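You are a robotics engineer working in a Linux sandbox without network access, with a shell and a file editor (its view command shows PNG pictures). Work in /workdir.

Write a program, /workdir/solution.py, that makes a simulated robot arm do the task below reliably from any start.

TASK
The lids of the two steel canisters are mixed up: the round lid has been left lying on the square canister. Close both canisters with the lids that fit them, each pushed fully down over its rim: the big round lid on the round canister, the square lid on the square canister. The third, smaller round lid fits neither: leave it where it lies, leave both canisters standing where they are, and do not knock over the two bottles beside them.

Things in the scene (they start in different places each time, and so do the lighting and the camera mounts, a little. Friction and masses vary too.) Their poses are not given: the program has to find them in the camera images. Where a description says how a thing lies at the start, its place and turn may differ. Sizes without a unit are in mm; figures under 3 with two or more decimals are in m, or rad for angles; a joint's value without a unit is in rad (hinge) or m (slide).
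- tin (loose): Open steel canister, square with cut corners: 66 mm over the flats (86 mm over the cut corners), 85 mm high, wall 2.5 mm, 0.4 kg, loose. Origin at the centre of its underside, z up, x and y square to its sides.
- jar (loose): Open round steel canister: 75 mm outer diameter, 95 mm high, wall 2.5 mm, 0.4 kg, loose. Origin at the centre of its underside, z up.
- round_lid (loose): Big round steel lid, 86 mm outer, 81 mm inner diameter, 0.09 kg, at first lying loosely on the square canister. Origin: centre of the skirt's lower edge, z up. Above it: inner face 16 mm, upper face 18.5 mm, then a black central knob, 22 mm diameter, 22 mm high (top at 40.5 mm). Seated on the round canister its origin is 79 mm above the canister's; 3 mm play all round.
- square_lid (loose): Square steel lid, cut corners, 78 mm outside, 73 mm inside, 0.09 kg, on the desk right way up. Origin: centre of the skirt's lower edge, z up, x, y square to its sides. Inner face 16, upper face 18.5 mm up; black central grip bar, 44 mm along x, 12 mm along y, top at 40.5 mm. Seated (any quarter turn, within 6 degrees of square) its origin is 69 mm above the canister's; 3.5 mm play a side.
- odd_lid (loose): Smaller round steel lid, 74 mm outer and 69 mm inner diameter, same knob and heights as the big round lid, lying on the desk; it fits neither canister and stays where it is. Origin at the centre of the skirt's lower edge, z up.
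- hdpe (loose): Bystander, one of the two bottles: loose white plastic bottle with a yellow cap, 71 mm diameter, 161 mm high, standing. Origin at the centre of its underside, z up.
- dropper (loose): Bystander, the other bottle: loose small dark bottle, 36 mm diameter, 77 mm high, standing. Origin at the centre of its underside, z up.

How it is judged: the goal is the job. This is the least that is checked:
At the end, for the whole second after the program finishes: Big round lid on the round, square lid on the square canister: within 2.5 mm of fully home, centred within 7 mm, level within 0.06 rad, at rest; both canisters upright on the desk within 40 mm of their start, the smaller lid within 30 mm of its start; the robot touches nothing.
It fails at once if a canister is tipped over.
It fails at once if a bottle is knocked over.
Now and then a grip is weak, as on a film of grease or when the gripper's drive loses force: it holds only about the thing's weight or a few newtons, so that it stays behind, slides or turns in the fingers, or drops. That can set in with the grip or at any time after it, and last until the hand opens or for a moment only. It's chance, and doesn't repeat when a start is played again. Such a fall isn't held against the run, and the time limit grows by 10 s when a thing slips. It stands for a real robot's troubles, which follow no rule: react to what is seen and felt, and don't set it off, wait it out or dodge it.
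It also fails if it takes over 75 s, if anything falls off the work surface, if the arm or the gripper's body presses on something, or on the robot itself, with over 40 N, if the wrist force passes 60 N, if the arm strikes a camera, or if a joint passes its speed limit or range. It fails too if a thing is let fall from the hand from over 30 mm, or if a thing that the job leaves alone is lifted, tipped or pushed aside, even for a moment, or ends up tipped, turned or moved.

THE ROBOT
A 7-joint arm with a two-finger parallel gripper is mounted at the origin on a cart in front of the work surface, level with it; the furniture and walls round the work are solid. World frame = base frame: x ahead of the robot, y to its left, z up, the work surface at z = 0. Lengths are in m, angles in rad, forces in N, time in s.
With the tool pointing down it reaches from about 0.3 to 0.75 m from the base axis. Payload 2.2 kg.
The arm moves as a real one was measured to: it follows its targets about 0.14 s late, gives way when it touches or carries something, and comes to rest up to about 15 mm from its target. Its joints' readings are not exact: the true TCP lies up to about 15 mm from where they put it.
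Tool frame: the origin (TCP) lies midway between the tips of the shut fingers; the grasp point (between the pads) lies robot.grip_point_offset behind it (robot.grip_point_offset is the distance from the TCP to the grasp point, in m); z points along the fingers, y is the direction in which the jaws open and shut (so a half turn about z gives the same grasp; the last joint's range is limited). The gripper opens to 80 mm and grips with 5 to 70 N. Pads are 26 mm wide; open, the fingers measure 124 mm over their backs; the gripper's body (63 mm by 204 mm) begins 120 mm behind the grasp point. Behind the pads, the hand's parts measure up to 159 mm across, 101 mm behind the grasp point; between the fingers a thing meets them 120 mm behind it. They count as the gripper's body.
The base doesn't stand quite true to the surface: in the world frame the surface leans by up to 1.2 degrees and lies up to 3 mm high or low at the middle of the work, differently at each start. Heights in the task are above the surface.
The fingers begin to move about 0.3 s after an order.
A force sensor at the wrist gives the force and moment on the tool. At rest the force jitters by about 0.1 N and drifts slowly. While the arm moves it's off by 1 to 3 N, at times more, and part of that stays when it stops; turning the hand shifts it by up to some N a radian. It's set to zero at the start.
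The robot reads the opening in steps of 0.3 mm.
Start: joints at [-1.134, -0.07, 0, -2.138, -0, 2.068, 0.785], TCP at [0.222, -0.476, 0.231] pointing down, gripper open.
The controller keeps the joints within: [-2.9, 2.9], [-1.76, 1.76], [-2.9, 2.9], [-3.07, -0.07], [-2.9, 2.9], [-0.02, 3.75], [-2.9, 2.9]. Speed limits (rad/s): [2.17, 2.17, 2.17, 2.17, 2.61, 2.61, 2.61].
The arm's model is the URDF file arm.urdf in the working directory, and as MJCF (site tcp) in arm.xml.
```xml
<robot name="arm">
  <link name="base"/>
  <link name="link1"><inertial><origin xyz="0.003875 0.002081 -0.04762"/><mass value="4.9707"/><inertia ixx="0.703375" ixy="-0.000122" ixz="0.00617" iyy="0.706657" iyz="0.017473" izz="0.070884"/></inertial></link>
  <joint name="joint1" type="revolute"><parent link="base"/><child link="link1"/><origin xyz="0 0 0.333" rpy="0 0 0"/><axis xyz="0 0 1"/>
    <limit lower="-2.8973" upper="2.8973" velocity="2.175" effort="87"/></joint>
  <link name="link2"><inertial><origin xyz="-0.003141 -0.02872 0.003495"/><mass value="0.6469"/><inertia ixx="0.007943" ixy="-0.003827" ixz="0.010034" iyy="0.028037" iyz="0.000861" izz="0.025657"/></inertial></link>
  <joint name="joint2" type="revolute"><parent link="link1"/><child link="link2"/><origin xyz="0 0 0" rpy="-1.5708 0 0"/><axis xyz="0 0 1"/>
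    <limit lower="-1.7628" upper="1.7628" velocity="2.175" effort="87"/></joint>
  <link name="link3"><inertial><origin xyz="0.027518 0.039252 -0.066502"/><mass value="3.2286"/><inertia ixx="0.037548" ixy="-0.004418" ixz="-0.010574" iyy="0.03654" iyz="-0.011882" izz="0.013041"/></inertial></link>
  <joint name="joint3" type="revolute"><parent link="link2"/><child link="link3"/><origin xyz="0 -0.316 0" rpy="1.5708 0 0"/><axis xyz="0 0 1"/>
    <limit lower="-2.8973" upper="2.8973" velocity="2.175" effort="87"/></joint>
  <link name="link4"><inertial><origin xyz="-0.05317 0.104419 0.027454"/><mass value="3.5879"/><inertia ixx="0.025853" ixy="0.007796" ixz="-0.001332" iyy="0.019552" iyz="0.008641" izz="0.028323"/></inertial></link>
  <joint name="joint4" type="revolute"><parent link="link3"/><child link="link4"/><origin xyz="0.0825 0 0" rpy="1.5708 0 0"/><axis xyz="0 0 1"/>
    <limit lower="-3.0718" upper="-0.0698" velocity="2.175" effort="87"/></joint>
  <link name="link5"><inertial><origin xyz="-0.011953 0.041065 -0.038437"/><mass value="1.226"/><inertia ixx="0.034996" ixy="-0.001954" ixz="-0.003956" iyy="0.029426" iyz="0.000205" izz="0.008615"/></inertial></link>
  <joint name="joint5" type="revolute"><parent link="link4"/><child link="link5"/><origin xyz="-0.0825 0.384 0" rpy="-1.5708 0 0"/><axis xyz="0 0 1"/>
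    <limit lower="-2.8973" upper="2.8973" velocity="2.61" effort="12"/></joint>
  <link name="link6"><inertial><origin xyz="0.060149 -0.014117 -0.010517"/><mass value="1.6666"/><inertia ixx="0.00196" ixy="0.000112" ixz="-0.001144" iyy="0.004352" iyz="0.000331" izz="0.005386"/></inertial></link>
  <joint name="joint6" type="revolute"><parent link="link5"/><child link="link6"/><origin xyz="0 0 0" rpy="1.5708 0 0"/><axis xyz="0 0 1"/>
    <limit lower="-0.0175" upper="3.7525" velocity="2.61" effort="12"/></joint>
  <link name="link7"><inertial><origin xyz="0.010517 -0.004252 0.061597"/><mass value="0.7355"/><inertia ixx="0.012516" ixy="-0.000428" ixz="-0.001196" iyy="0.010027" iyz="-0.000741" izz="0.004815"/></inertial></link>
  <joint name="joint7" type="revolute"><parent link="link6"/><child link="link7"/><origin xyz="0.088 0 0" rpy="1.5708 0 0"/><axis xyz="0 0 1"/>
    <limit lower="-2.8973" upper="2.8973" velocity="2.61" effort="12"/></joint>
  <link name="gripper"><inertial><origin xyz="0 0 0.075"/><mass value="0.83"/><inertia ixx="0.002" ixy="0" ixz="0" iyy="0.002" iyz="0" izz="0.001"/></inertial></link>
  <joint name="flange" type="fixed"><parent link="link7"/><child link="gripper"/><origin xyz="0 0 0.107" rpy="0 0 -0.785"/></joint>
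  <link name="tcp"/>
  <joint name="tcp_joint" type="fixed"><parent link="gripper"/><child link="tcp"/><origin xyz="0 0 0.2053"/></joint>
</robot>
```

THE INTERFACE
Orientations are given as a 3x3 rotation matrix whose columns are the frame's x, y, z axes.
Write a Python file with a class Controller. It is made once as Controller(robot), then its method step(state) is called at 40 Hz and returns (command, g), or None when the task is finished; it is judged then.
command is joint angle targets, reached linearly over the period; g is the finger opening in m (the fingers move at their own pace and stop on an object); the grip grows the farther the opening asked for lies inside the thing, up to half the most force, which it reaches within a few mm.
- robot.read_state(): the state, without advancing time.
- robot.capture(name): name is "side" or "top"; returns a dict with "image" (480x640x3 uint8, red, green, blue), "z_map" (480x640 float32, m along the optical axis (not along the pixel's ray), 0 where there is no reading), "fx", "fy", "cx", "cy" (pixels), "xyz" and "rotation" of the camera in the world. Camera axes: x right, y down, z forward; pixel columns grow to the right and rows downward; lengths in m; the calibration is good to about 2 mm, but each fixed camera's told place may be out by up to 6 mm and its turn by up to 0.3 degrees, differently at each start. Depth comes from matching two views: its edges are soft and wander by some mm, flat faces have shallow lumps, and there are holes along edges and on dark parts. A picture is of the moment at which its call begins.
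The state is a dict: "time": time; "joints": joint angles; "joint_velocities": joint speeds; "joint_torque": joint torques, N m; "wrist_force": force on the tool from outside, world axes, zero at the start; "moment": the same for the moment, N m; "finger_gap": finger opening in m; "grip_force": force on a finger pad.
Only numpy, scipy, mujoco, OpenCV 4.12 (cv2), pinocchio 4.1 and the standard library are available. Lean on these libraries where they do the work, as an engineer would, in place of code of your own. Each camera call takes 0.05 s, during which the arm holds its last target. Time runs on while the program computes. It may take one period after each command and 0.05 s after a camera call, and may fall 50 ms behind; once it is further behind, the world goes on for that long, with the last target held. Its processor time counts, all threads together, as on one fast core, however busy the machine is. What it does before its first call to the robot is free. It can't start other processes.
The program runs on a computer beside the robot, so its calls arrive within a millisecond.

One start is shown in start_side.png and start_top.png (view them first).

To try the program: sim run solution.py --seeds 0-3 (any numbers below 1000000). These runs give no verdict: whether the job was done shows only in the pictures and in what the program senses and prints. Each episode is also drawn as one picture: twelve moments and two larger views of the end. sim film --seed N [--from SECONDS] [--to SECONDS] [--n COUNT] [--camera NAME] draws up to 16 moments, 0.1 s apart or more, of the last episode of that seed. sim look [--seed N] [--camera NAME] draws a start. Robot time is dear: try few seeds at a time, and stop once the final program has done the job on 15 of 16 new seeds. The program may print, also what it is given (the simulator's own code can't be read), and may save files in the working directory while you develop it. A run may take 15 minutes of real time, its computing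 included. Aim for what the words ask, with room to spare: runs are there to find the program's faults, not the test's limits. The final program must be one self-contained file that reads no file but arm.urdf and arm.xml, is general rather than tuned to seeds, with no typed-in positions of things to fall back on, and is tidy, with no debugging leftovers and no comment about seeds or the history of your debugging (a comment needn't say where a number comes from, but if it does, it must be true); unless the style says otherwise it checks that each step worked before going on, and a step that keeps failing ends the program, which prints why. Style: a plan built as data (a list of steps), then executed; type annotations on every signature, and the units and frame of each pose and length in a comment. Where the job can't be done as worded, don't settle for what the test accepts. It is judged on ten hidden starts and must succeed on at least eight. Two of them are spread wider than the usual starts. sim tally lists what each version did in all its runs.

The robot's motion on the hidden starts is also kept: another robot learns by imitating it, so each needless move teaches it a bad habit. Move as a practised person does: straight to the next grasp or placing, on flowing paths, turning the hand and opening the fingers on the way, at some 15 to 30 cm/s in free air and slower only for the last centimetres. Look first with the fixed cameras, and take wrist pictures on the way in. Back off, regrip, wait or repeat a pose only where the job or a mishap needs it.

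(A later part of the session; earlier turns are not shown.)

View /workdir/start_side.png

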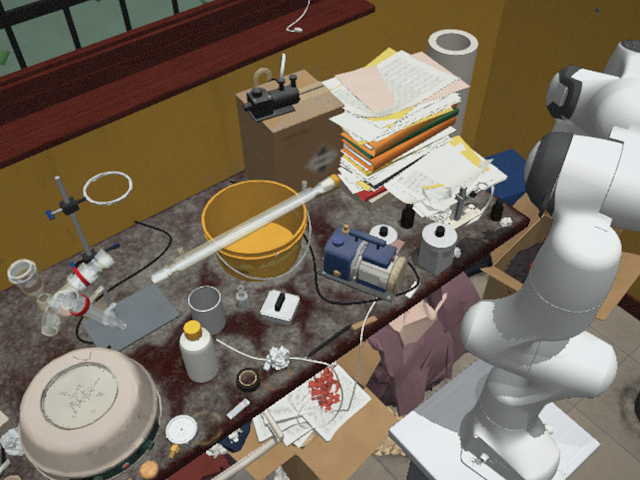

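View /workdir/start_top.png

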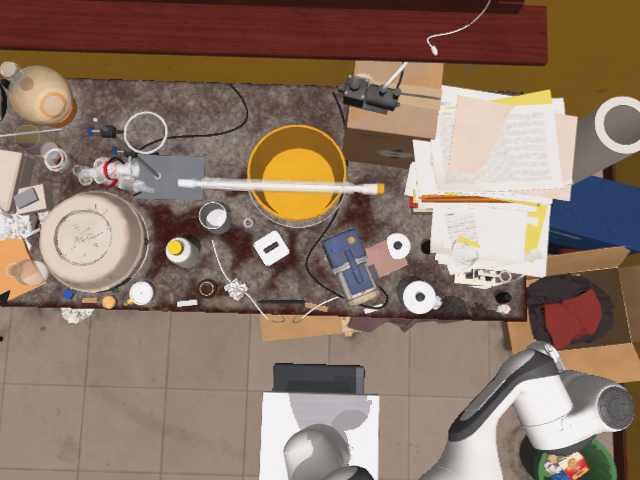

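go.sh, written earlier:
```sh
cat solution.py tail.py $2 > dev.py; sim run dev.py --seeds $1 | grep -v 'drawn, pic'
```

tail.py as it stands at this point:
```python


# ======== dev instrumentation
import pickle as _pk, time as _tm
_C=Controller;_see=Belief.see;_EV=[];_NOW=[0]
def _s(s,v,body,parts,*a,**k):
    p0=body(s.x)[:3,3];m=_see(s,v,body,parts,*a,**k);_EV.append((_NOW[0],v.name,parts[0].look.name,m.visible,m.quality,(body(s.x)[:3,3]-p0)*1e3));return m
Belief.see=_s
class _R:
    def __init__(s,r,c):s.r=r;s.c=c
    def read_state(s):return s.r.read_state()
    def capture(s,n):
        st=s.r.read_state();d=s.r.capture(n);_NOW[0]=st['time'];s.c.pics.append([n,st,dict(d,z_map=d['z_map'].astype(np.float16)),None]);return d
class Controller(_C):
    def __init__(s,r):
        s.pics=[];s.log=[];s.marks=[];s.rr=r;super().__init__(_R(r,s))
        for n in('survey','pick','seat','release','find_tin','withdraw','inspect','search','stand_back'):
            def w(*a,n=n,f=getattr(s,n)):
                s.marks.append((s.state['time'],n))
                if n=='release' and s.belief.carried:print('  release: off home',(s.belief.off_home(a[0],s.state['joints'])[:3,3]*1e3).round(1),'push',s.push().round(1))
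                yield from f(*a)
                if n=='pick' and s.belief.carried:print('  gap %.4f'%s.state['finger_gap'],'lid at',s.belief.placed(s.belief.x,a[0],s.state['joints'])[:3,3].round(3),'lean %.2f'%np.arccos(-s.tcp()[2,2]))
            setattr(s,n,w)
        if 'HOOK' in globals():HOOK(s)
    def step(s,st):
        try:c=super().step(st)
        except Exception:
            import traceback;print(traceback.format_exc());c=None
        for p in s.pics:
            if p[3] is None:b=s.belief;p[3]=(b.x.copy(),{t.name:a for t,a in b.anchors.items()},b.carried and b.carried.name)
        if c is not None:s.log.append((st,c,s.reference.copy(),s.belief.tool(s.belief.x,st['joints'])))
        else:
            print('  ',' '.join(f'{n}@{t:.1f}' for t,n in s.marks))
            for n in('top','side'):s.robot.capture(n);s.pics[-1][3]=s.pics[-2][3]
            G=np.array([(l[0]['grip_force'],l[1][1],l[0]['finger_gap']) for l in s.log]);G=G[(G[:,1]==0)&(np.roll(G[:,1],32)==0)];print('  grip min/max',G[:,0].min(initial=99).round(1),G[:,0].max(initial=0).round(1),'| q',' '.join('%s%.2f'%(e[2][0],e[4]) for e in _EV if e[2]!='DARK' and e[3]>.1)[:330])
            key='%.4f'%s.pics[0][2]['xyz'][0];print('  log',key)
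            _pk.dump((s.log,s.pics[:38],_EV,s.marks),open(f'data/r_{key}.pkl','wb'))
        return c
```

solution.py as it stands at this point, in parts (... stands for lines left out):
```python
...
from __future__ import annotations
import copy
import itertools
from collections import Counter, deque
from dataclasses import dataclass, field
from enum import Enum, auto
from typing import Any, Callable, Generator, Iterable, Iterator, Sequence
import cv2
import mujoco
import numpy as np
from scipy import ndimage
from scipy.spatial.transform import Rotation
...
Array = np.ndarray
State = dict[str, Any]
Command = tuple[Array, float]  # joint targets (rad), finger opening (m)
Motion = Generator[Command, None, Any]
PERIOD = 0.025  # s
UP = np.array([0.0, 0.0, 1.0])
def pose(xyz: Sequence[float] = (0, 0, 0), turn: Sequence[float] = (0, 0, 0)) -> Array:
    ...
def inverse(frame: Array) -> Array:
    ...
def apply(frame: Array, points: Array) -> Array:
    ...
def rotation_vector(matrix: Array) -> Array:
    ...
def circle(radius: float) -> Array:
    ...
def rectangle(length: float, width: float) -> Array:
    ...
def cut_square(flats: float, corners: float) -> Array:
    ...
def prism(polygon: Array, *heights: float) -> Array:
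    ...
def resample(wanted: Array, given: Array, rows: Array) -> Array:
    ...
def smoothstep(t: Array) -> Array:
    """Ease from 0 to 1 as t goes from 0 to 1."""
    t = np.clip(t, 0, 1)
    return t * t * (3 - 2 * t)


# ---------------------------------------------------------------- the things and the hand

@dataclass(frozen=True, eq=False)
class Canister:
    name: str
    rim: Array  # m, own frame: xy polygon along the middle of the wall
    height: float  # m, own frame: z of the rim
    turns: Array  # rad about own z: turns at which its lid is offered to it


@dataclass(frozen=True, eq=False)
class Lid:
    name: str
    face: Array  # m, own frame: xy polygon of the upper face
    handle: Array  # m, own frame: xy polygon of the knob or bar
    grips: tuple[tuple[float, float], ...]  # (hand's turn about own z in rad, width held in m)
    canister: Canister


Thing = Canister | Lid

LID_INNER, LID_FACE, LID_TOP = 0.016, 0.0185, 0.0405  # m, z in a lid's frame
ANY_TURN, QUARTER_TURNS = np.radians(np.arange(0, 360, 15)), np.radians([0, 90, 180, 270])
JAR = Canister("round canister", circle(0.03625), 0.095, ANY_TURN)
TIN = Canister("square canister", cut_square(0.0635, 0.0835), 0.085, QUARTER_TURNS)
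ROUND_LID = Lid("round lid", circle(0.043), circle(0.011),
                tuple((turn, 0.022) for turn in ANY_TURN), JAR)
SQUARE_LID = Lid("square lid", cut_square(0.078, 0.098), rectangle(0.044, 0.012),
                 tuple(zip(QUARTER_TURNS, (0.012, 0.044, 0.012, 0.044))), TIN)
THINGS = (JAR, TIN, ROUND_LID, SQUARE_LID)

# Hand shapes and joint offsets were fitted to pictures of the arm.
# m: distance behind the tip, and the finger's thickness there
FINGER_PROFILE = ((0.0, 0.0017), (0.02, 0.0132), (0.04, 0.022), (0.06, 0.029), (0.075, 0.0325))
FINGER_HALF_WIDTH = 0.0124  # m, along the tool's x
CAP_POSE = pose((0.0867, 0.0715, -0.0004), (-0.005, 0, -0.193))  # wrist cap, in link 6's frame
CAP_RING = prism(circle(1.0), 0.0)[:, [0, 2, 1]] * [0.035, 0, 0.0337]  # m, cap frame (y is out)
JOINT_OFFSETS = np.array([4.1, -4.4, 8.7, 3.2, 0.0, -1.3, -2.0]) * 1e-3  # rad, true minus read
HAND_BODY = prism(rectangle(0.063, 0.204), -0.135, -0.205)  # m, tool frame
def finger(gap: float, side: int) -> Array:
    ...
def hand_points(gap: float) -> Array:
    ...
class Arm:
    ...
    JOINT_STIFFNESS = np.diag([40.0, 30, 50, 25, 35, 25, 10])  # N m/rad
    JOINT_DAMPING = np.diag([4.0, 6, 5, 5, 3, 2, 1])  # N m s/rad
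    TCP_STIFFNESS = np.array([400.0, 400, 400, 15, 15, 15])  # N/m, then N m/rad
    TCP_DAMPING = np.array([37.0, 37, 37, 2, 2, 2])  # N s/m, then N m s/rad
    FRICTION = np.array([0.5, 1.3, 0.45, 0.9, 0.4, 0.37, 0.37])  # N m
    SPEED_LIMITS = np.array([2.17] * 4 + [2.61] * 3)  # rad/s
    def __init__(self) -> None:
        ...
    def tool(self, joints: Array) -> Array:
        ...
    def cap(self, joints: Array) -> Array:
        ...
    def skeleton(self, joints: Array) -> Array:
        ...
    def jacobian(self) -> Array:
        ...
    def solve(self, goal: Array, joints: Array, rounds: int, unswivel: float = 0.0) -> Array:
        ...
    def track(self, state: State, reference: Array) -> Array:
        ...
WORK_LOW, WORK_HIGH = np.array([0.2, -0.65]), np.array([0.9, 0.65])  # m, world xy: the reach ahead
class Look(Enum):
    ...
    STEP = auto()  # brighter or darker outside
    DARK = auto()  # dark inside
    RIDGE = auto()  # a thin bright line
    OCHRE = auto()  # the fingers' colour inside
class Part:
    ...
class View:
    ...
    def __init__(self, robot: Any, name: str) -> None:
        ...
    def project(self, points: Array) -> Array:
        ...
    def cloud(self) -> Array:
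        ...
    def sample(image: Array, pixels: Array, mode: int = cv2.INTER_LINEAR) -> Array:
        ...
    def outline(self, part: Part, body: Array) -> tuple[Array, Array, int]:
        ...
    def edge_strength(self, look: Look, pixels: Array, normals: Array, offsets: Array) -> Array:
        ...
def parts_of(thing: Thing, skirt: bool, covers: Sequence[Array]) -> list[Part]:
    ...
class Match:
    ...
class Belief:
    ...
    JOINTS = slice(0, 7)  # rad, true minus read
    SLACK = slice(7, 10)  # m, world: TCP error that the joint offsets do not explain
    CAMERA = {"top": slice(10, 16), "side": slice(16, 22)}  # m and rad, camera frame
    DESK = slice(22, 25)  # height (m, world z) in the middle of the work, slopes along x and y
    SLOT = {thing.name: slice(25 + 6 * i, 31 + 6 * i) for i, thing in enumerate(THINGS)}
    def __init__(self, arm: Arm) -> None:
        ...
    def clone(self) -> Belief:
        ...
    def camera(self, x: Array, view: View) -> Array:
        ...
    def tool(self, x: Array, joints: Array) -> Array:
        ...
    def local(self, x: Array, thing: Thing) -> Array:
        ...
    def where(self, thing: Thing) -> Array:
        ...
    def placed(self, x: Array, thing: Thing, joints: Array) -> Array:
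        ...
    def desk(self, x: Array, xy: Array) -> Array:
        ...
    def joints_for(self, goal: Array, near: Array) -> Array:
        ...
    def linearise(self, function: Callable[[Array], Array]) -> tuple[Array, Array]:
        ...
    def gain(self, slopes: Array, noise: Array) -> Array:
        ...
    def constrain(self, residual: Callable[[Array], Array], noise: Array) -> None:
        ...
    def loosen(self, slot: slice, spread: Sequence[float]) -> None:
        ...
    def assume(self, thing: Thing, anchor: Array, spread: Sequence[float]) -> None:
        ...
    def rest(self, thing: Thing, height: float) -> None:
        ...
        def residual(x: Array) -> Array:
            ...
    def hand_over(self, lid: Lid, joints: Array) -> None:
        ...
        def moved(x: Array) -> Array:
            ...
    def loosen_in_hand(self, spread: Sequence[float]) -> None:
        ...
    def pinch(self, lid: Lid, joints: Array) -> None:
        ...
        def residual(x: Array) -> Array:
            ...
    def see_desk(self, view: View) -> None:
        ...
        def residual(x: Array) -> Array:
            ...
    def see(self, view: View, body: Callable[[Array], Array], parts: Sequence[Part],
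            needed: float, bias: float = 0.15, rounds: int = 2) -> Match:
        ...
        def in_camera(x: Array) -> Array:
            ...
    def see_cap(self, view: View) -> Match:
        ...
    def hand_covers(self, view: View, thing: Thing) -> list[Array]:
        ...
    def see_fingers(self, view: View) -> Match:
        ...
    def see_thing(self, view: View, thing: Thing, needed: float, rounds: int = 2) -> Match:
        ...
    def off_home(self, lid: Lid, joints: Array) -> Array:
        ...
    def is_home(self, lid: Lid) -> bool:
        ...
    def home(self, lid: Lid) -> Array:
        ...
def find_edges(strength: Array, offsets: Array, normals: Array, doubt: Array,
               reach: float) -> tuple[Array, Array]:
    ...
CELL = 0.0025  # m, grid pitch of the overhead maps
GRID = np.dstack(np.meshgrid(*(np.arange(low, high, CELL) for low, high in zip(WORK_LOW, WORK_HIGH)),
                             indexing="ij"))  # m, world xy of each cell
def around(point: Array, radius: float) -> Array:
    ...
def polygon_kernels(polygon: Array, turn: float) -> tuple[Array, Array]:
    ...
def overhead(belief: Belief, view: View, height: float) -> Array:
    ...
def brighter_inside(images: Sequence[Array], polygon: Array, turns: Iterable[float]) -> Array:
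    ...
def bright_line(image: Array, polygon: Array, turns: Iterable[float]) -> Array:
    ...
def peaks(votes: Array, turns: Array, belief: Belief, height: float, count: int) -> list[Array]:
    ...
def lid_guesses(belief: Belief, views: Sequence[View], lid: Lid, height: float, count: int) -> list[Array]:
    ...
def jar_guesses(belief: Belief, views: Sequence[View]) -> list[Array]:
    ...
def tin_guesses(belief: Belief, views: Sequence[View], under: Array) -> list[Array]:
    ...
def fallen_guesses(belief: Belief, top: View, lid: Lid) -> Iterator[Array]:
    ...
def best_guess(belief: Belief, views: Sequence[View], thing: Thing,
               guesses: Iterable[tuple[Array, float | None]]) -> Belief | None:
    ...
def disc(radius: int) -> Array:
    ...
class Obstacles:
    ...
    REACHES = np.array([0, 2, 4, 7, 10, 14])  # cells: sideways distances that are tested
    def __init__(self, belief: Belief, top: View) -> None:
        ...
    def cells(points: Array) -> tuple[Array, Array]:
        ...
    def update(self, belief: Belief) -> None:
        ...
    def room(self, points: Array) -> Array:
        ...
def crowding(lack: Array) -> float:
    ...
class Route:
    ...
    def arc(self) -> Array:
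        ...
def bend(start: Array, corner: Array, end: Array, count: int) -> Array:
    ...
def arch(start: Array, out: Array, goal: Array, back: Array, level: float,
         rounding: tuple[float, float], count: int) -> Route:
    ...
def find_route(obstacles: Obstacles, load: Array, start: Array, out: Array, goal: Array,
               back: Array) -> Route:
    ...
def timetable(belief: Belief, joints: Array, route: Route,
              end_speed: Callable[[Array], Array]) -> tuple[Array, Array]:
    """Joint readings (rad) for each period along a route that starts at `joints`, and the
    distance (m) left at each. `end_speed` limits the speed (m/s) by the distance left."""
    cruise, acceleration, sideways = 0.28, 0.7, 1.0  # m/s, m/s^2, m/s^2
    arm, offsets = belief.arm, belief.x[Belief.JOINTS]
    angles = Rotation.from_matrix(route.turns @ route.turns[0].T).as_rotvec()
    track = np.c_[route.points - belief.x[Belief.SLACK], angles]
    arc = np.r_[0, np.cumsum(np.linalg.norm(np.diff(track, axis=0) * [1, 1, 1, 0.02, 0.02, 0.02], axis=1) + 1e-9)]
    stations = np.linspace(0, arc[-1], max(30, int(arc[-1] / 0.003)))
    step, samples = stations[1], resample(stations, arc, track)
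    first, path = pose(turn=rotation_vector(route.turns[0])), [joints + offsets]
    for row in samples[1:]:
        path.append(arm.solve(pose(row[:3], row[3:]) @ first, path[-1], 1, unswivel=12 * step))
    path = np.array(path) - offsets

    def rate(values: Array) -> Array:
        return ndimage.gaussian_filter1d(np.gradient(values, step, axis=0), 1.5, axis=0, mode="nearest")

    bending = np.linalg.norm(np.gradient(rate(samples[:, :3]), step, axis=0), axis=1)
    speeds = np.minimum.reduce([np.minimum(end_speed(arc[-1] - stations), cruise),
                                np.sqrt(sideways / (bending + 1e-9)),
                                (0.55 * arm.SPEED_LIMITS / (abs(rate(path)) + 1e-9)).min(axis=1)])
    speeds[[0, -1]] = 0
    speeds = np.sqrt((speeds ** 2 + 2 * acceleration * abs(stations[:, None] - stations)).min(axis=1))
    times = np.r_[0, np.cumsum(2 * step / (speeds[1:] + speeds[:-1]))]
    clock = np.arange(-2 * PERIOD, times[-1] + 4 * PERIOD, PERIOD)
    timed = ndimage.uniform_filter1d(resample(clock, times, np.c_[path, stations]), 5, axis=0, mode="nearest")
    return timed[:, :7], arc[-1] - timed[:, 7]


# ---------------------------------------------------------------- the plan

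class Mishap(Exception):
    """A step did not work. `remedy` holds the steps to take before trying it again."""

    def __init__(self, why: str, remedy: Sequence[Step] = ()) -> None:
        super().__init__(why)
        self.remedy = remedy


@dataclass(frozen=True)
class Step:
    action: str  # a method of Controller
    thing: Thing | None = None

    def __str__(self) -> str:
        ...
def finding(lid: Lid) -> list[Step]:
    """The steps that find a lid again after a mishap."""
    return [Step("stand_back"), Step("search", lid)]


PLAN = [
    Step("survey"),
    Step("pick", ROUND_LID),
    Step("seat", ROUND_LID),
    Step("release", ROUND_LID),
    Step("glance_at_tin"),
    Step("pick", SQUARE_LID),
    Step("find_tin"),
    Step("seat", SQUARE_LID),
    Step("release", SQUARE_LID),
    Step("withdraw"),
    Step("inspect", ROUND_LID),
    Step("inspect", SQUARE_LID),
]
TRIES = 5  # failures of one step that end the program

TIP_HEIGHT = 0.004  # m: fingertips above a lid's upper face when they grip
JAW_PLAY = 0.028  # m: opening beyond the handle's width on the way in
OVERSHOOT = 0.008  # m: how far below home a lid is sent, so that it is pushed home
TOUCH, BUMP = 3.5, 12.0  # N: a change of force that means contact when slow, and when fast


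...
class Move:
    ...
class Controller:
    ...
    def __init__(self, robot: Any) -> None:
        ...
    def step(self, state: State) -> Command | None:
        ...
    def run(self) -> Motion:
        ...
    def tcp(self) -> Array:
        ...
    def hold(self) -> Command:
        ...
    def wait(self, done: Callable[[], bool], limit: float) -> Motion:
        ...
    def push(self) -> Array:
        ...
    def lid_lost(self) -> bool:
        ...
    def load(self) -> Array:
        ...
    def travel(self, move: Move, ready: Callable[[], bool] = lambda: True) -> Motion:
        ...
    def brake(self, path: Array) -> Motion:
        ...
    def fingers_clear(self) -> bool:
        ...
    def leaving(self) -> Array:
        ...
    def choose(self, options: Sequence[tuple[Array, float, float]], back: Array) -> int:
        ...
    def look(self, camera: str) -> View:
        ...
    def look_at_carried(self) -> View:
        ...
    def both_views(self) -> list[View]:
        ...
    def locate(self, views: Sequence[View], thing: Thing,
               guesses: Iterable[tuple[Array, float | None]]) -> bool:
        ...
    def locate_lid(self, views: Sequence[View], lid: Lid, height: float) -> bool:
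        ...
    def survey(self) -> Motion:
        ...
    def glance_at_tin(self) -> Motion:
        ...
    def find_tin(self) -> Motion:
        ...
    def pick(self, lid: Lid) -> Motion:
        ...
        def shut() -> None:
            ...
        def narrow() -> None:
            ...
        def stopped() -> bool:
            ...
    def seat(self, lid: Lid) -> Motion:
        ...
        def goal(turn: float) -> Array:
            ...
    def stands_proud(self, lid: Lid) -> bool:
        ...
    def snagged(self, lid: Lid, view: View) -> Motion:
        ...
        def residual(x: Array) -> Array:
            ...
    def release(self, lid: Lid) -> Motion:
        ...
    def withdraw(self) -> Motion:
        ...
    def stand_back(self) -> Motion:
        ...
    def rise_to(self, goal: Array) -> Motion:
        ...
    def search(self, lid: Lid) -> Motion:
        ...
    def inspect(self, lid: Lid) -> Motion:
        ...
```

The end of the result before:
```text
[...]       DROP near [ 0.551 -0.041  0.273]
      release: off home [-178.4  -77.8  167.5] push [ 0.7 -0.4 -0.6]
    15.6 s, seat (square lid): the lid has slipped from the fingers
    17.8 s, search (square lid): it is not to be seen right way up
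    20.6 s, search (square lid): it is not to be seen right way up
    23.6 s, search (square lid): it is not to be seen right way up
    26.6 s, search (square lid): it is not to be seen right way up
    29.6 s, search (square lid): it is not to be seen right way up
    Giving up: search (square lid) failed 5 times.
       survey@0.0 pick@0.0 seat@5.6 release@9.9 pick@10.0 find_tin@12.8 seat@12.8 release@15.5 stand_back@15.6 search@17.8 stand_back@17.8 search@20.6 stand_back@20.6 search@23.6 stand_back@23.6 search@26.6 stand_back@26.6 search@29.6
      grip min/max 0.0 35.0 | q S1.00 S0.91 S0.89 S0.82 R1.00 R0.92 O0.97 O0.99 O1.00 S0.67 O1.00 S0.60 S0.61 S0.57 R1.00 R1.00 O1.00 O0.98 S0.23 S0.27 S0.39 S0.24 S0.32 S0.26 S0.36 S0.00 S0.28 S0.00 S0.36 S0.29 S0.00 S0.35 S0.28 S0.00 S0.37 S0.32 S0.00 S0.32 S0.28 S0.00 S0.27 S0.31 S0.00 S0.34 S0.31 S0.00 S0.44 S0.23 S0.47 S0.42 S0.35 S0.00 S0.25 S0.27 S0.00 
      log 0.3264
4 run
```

```bash
cd /workdir; cat > end.py <<'E'
import pickle,sys,cv2,numpy as np
rows=[]
for k in sys.argv[1:]:
    _,pics,_,_=pickle.load(open(f'data/r_{k}.pkl','rb'))
    t=[p for p in pics if p[0]=='top'][-1][2]['image'];s=[p for p in pics if p[0]=='side'][-1][2]['image']
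    rows.append(cv2.resize(np.hstack([t[130:340,140:480],s[180:390,150:490]])[...,::-1],None,fx=2.5,fy=2.5,interpolation=cv2.INTER_CUBIC))
cv2.imwrite('pics/a.png',np.vstack(rows))
E
python end.py 0.3395 0.3264
```

View /workdir/pics/a.png

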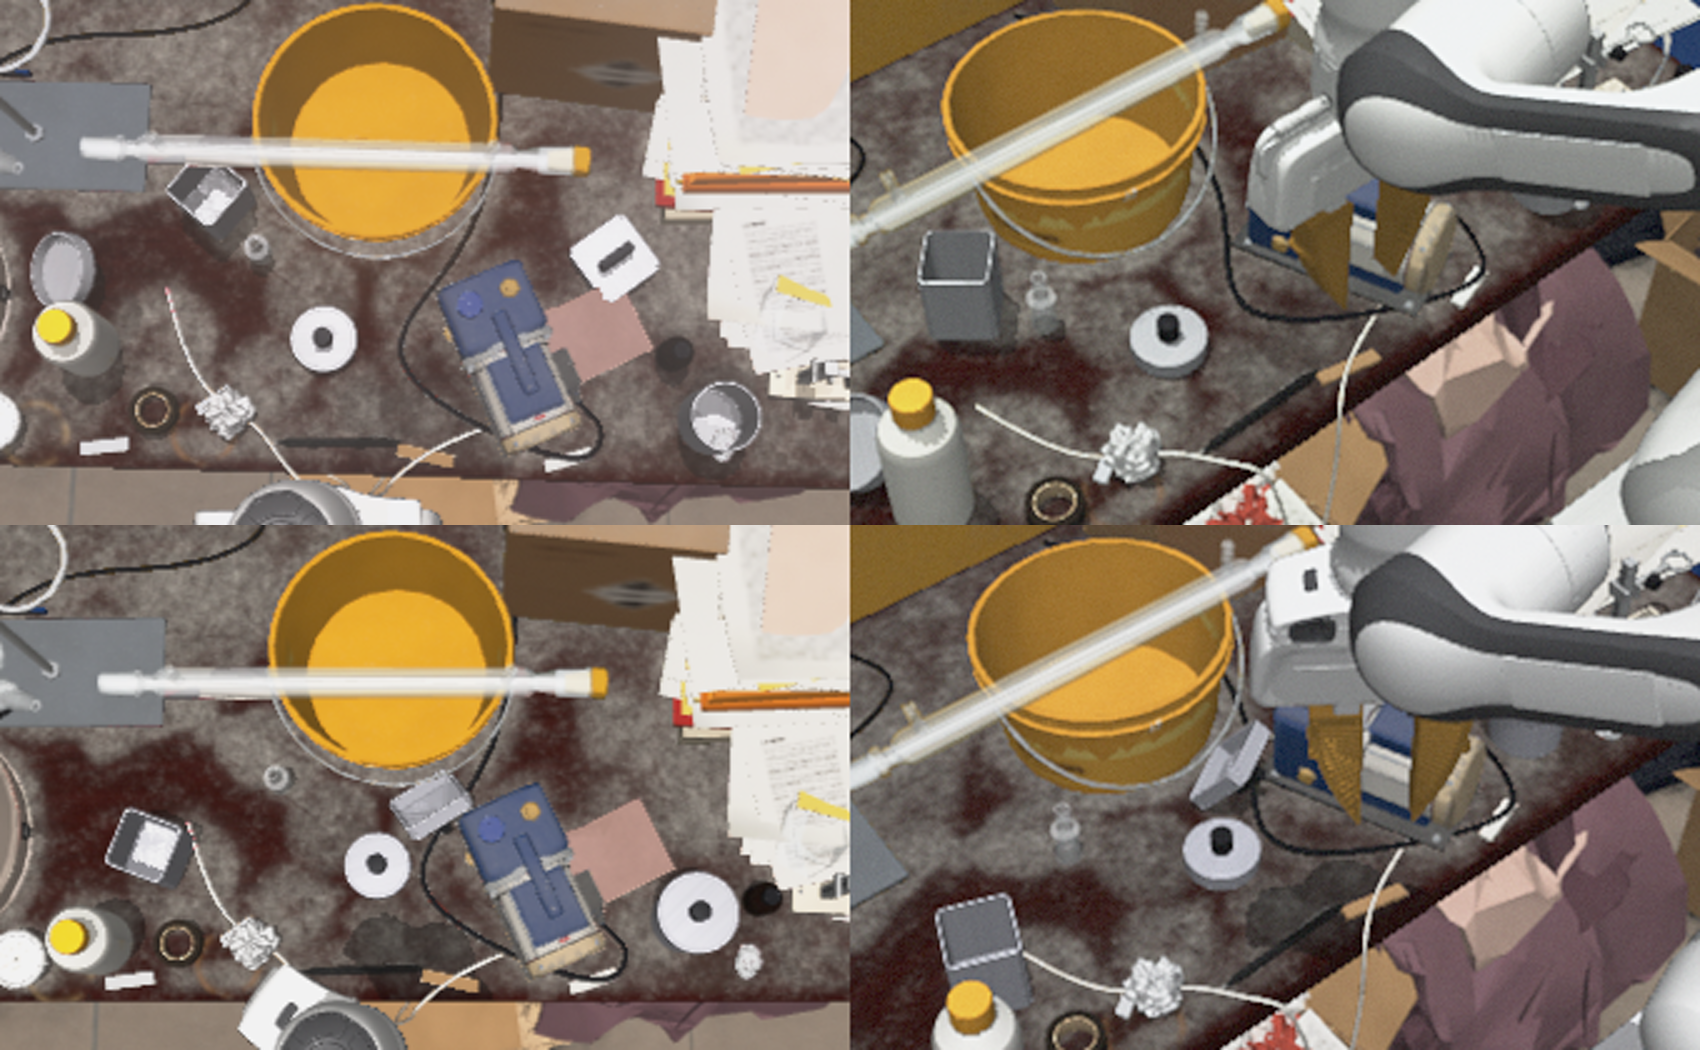

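```bash
cd /workdir; python - <<'E'
s=open('solution.py').read()
def R(a,b):
    global s
    assert s.count(a)==1,(s.count(a),a);s=s.replace(a,b)
R("cut_square(0.078, 0.098)","cut_square(0.078, 0.101)")
R("    thing: Thing | None = None\n","    thing: Thing | None = None\n    tries: int = 5  # failures of this step that end the program\n")
R('Step("search", lid)]','Step("search", lid, tries=3)]')
R("TRIES = 5  # failures of one step that end the program\n","")
R("== TRIES:","== step.tries:");R("{TRIES}","{step.tries}")
open('solution.py','w').write(s)
s=open('tail.py').read()
s=s.replace(",'| q',' '.join('%s%.2f'%(e[2][0],e[4]) for e in _EV if e[2]!='DARK' and e[3]>.1)[:330])",",'inspect q',[round(e[4],2) for e in _EV[-2:]])")
open('tail.py','w').write(s)
E
rm data/r_*; bash go.sh 100-107
```

```text
seed 100: ran (18.86 s, 0.71 s of it while the program computed)
  peaks (forces smoothed over 0.04 s; joint_speed as a share of its limit): {'wrist_N': 5.01, 'joint_speed': 0.3}
  printed:
      gap 0.0188 lid at [0.523 0.326 0.082] lean 0.01
      release: off home [ 0.2 -0.2 -1. ] push [-1.2  0.4  4.9]
      gap 0.0099 lid at [ 0.523  0.178 -0.003] lean 0.01
      release: off home [ 0.4  0.5 -0.3] push [-0.6 -0.7  4.6]
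    Both lids are seated after 17.5 s.
       survey@0.0 pick@0.0 seat@5.5 release@9.5 pick@9.7 find_tin@13.3 seat@13.3 release@16.1 withdraw@16.1 inspect@17.3 inspect@17.4
      grip min/max 35.0 35.0 inspect q [0.97, 0.85]
      log 0.3519
seed 101: ran (20.46 s, 0.83 s of it while the program computed)
  peaks (forces smoothed over 0.04 s; joint_speed as a share of its limit): {'wrist_N': 6.14, 'joint_speed': 0.38}
  printed:
      gap 0.0188 lid at [ 0.498 -0.29   0.085] lean 0.02
      release: off home [0.3 0.1 0. ] push [-0.4 -0.7  4.5]
      gap 0.0413 lid at [ 0.656 -0.151  0.   ] lean 0.14
      release: off home [ 0.1 -0.1 -1.1] push [-1.   1.5  8.2]
    Both lids are seated after 19.1 s.
       survey@0.0 pick@0.0 seat@3.7 release@8.3 pick@8.6 find_tin@13.4 seat@13.4 release@17.7 withdraw@17.7 inspect@18.9 inspect@19.0
      grip min/max 35.0 35.0 inspect q [0.95, 0.77]
      log 0.3162
seed 102: ran (19.96 s, 0.76 s of it while the program computed)
  peaks (forces smoothed over 0.04 s; joint_speed as a share of its limit): {'wrist_N': 4.85, 'joint_speed': 0.55}
  printed:
      gap 0.0188 lid at [0.592 0.32  0.082] lean 0.01
      release: off home [ 0.3 -0.2 -0.3] push [-1.1  0.7  5. ]
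      gap 0.0099 lid at [ 0.638 -0.16  -0.007] lean 0.29
      release: off home [ 1.3 -0.5  0.3] push [-0.7 -0.7  4.3]
    Both lids are seated after 18.6 s.
       survey@0.0 pick@0.0 seat@5.6 release@9.7 pick@9.8 find_tin@12.6 seat@12.6 release@17.2 withdraw@17.2 inspect@18.4 inspect@18.5
      grip min/max 35.0 35.0 inspect q [0.83, 0.86]
      log 0.3712
seed 103: ran (18.13 s, 0.73 s of it while the program computed)
  peaks (forces smoothed over 0.04 s; joint_speed as a share of its limit): {'wrist_N': 4.98, 'joint_speed': 0.34}
  printed:
      gap 0.0188 lid at [ 0.454 -0.232  0.081] lean 0.01
      release: off home [ 1.  -0.1 -3.2] push [-0.3 -0.7  4.4]
      gap 0.0092 lid at [ 0.514  0.114 -0.004] lean 0.01
      release: off home [-0.1 -0.6  0. ] push [-1.1  0.4  4.8]
    Both lids are seated after 16.7 s.
       survey@0.0 pick@0.0 seat@3.6 release@8.3 pick@8.5 find_tin@11.6 seat@11.6 release@15.3 withdraw@15.4 inspect@16.6 inspect@16.7
      grip min/max 19.9 35.0 inspect q [0.93, 0.85]
      log 0.3377
seed 104: ran (19.72 s, 0.7 s of it while the program computed)
  peaks (forces smoothed over 0.04 s; joint_speed as a share of its limit): {'wrist_N': 5.23, 'joint_speed': 0.4}
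  printed:
      gap 0.0188 lid at [0.587 0.392 0.085] lean 0.02
      release: off home [ 0.2 -0.3 -0.6] push [-1.5  0.2  5.9]
      gap 0.0099 lid at [ 0.5    0.072 -0.002] lean 0.02
      release: off home [ 0.3 -0.3  0.1] push [ 0.1 -0.3  4.6]
    Both lids are seated after 18.3 s.
       survey@0.0 pick@0.0 seat@5.7 release@10.1 pick@10.3 find_tin@13.6 seat@13.6 release@16.9 withdraw@16.9 inspect@18.1 inspect@18.2
      grip min/max 35.0 35.0 inspect q [1.0, 0.65]
      log 0.3557
seed 105: ran (20.23 s, 0.71 s of it while the program computed)
  peaks (forces smoothed over 0.04 s; joint_speed as a share of its limit): {'wrist_N': 5.15, 'joint_speed': 0.41}
  printed:
      gap 0.0188 lid at [0.594 0.386 0.082] lean 0.01
      release: off home [ 0.1 -0.3 -0.4] push [-1.4  0.6  6.1]
      gap 0.0099 lid at [ 0.611 -0.182 -0.002] lean 0.29
      release: off home [0.9 0.4 0. ] push [-1.1 -0.8  4.5]
    Both lids are seated after 18.8 s.
       survey@0.0 pick@0.0 seat@5.7 release@10.2 pick@10.3 find_tin@13.0 seat@13.0 release@17.4 withdraw@17.4 inspect@18.6 inspect@18.8
      grip min/max 35.0 35.0 inspect q [1.0, 0.84]
      log 0.3673
seed 106: ran (17.45 s, 0.8 s of it while the program computed)
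  peaks (forces smoothed over 0.04 s; joint_speed as a share of its limit): {'wrist_N': 4.34, 'joint_speed': 0.32}
  printed:
      gap 0.0188 lid at [ 0.426 -0.231  0.077] lean 0.02
      release: off home [ 0.7 -0.7 -0.7] push [-0.6 -1.2  4.8]
      gap 0.0413 lid at [ 0.555 -0.224 -0.006] lean 0.02
      release: off home [-0.6  0.1  4.5] push [-0.9 -0.3  4.8]
    Both lids are seated after 16.1 s.
       survey@0.0 pick@0.0 seat@3.7 release@7.8 pick@8.0 find_tin@12.1 seat@12.1 release@14.6 withdraw@14.6 inspect@15.9 inspect@16.0
      grip min/max 4.5 35.2 inspect q [0.91, 0.81]
      log 0.3132
seed 107: ran (18.32 s, 0.68 s of it while the program computed)
  peaks (forces smoothed over 0.04 s; joint_speed as a share of its limit): {'wrist_N': 5.26, 'joint_speed': 0.29}
  printed:
      gap 0.0188 lid at [0.535 0.274 0.081] lean 0.01
      release: off home [ 0.2 -0.2 -1.2] push [-1.6  1.   5.2]
      gap 0.0099 lid at [ 0.512  0.085 -0.002] lean 0.01
      release: off home [0.5 0.3 0.2] push [-1.3 -0.5  5.9]
    Both lids are seated after 16.9 s.
       survey@0.0 pick@0.0 seat@5.2 release@9.2 pick@9.3 find_tin@12.7 seat@12.7 release@15.5 withdraw@15.6 inspect@16.8 inspect@16.9
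      grip min/max 35.0 35.0 inspect q [0.84, 0.82]
      log 0.3525
8 run
```

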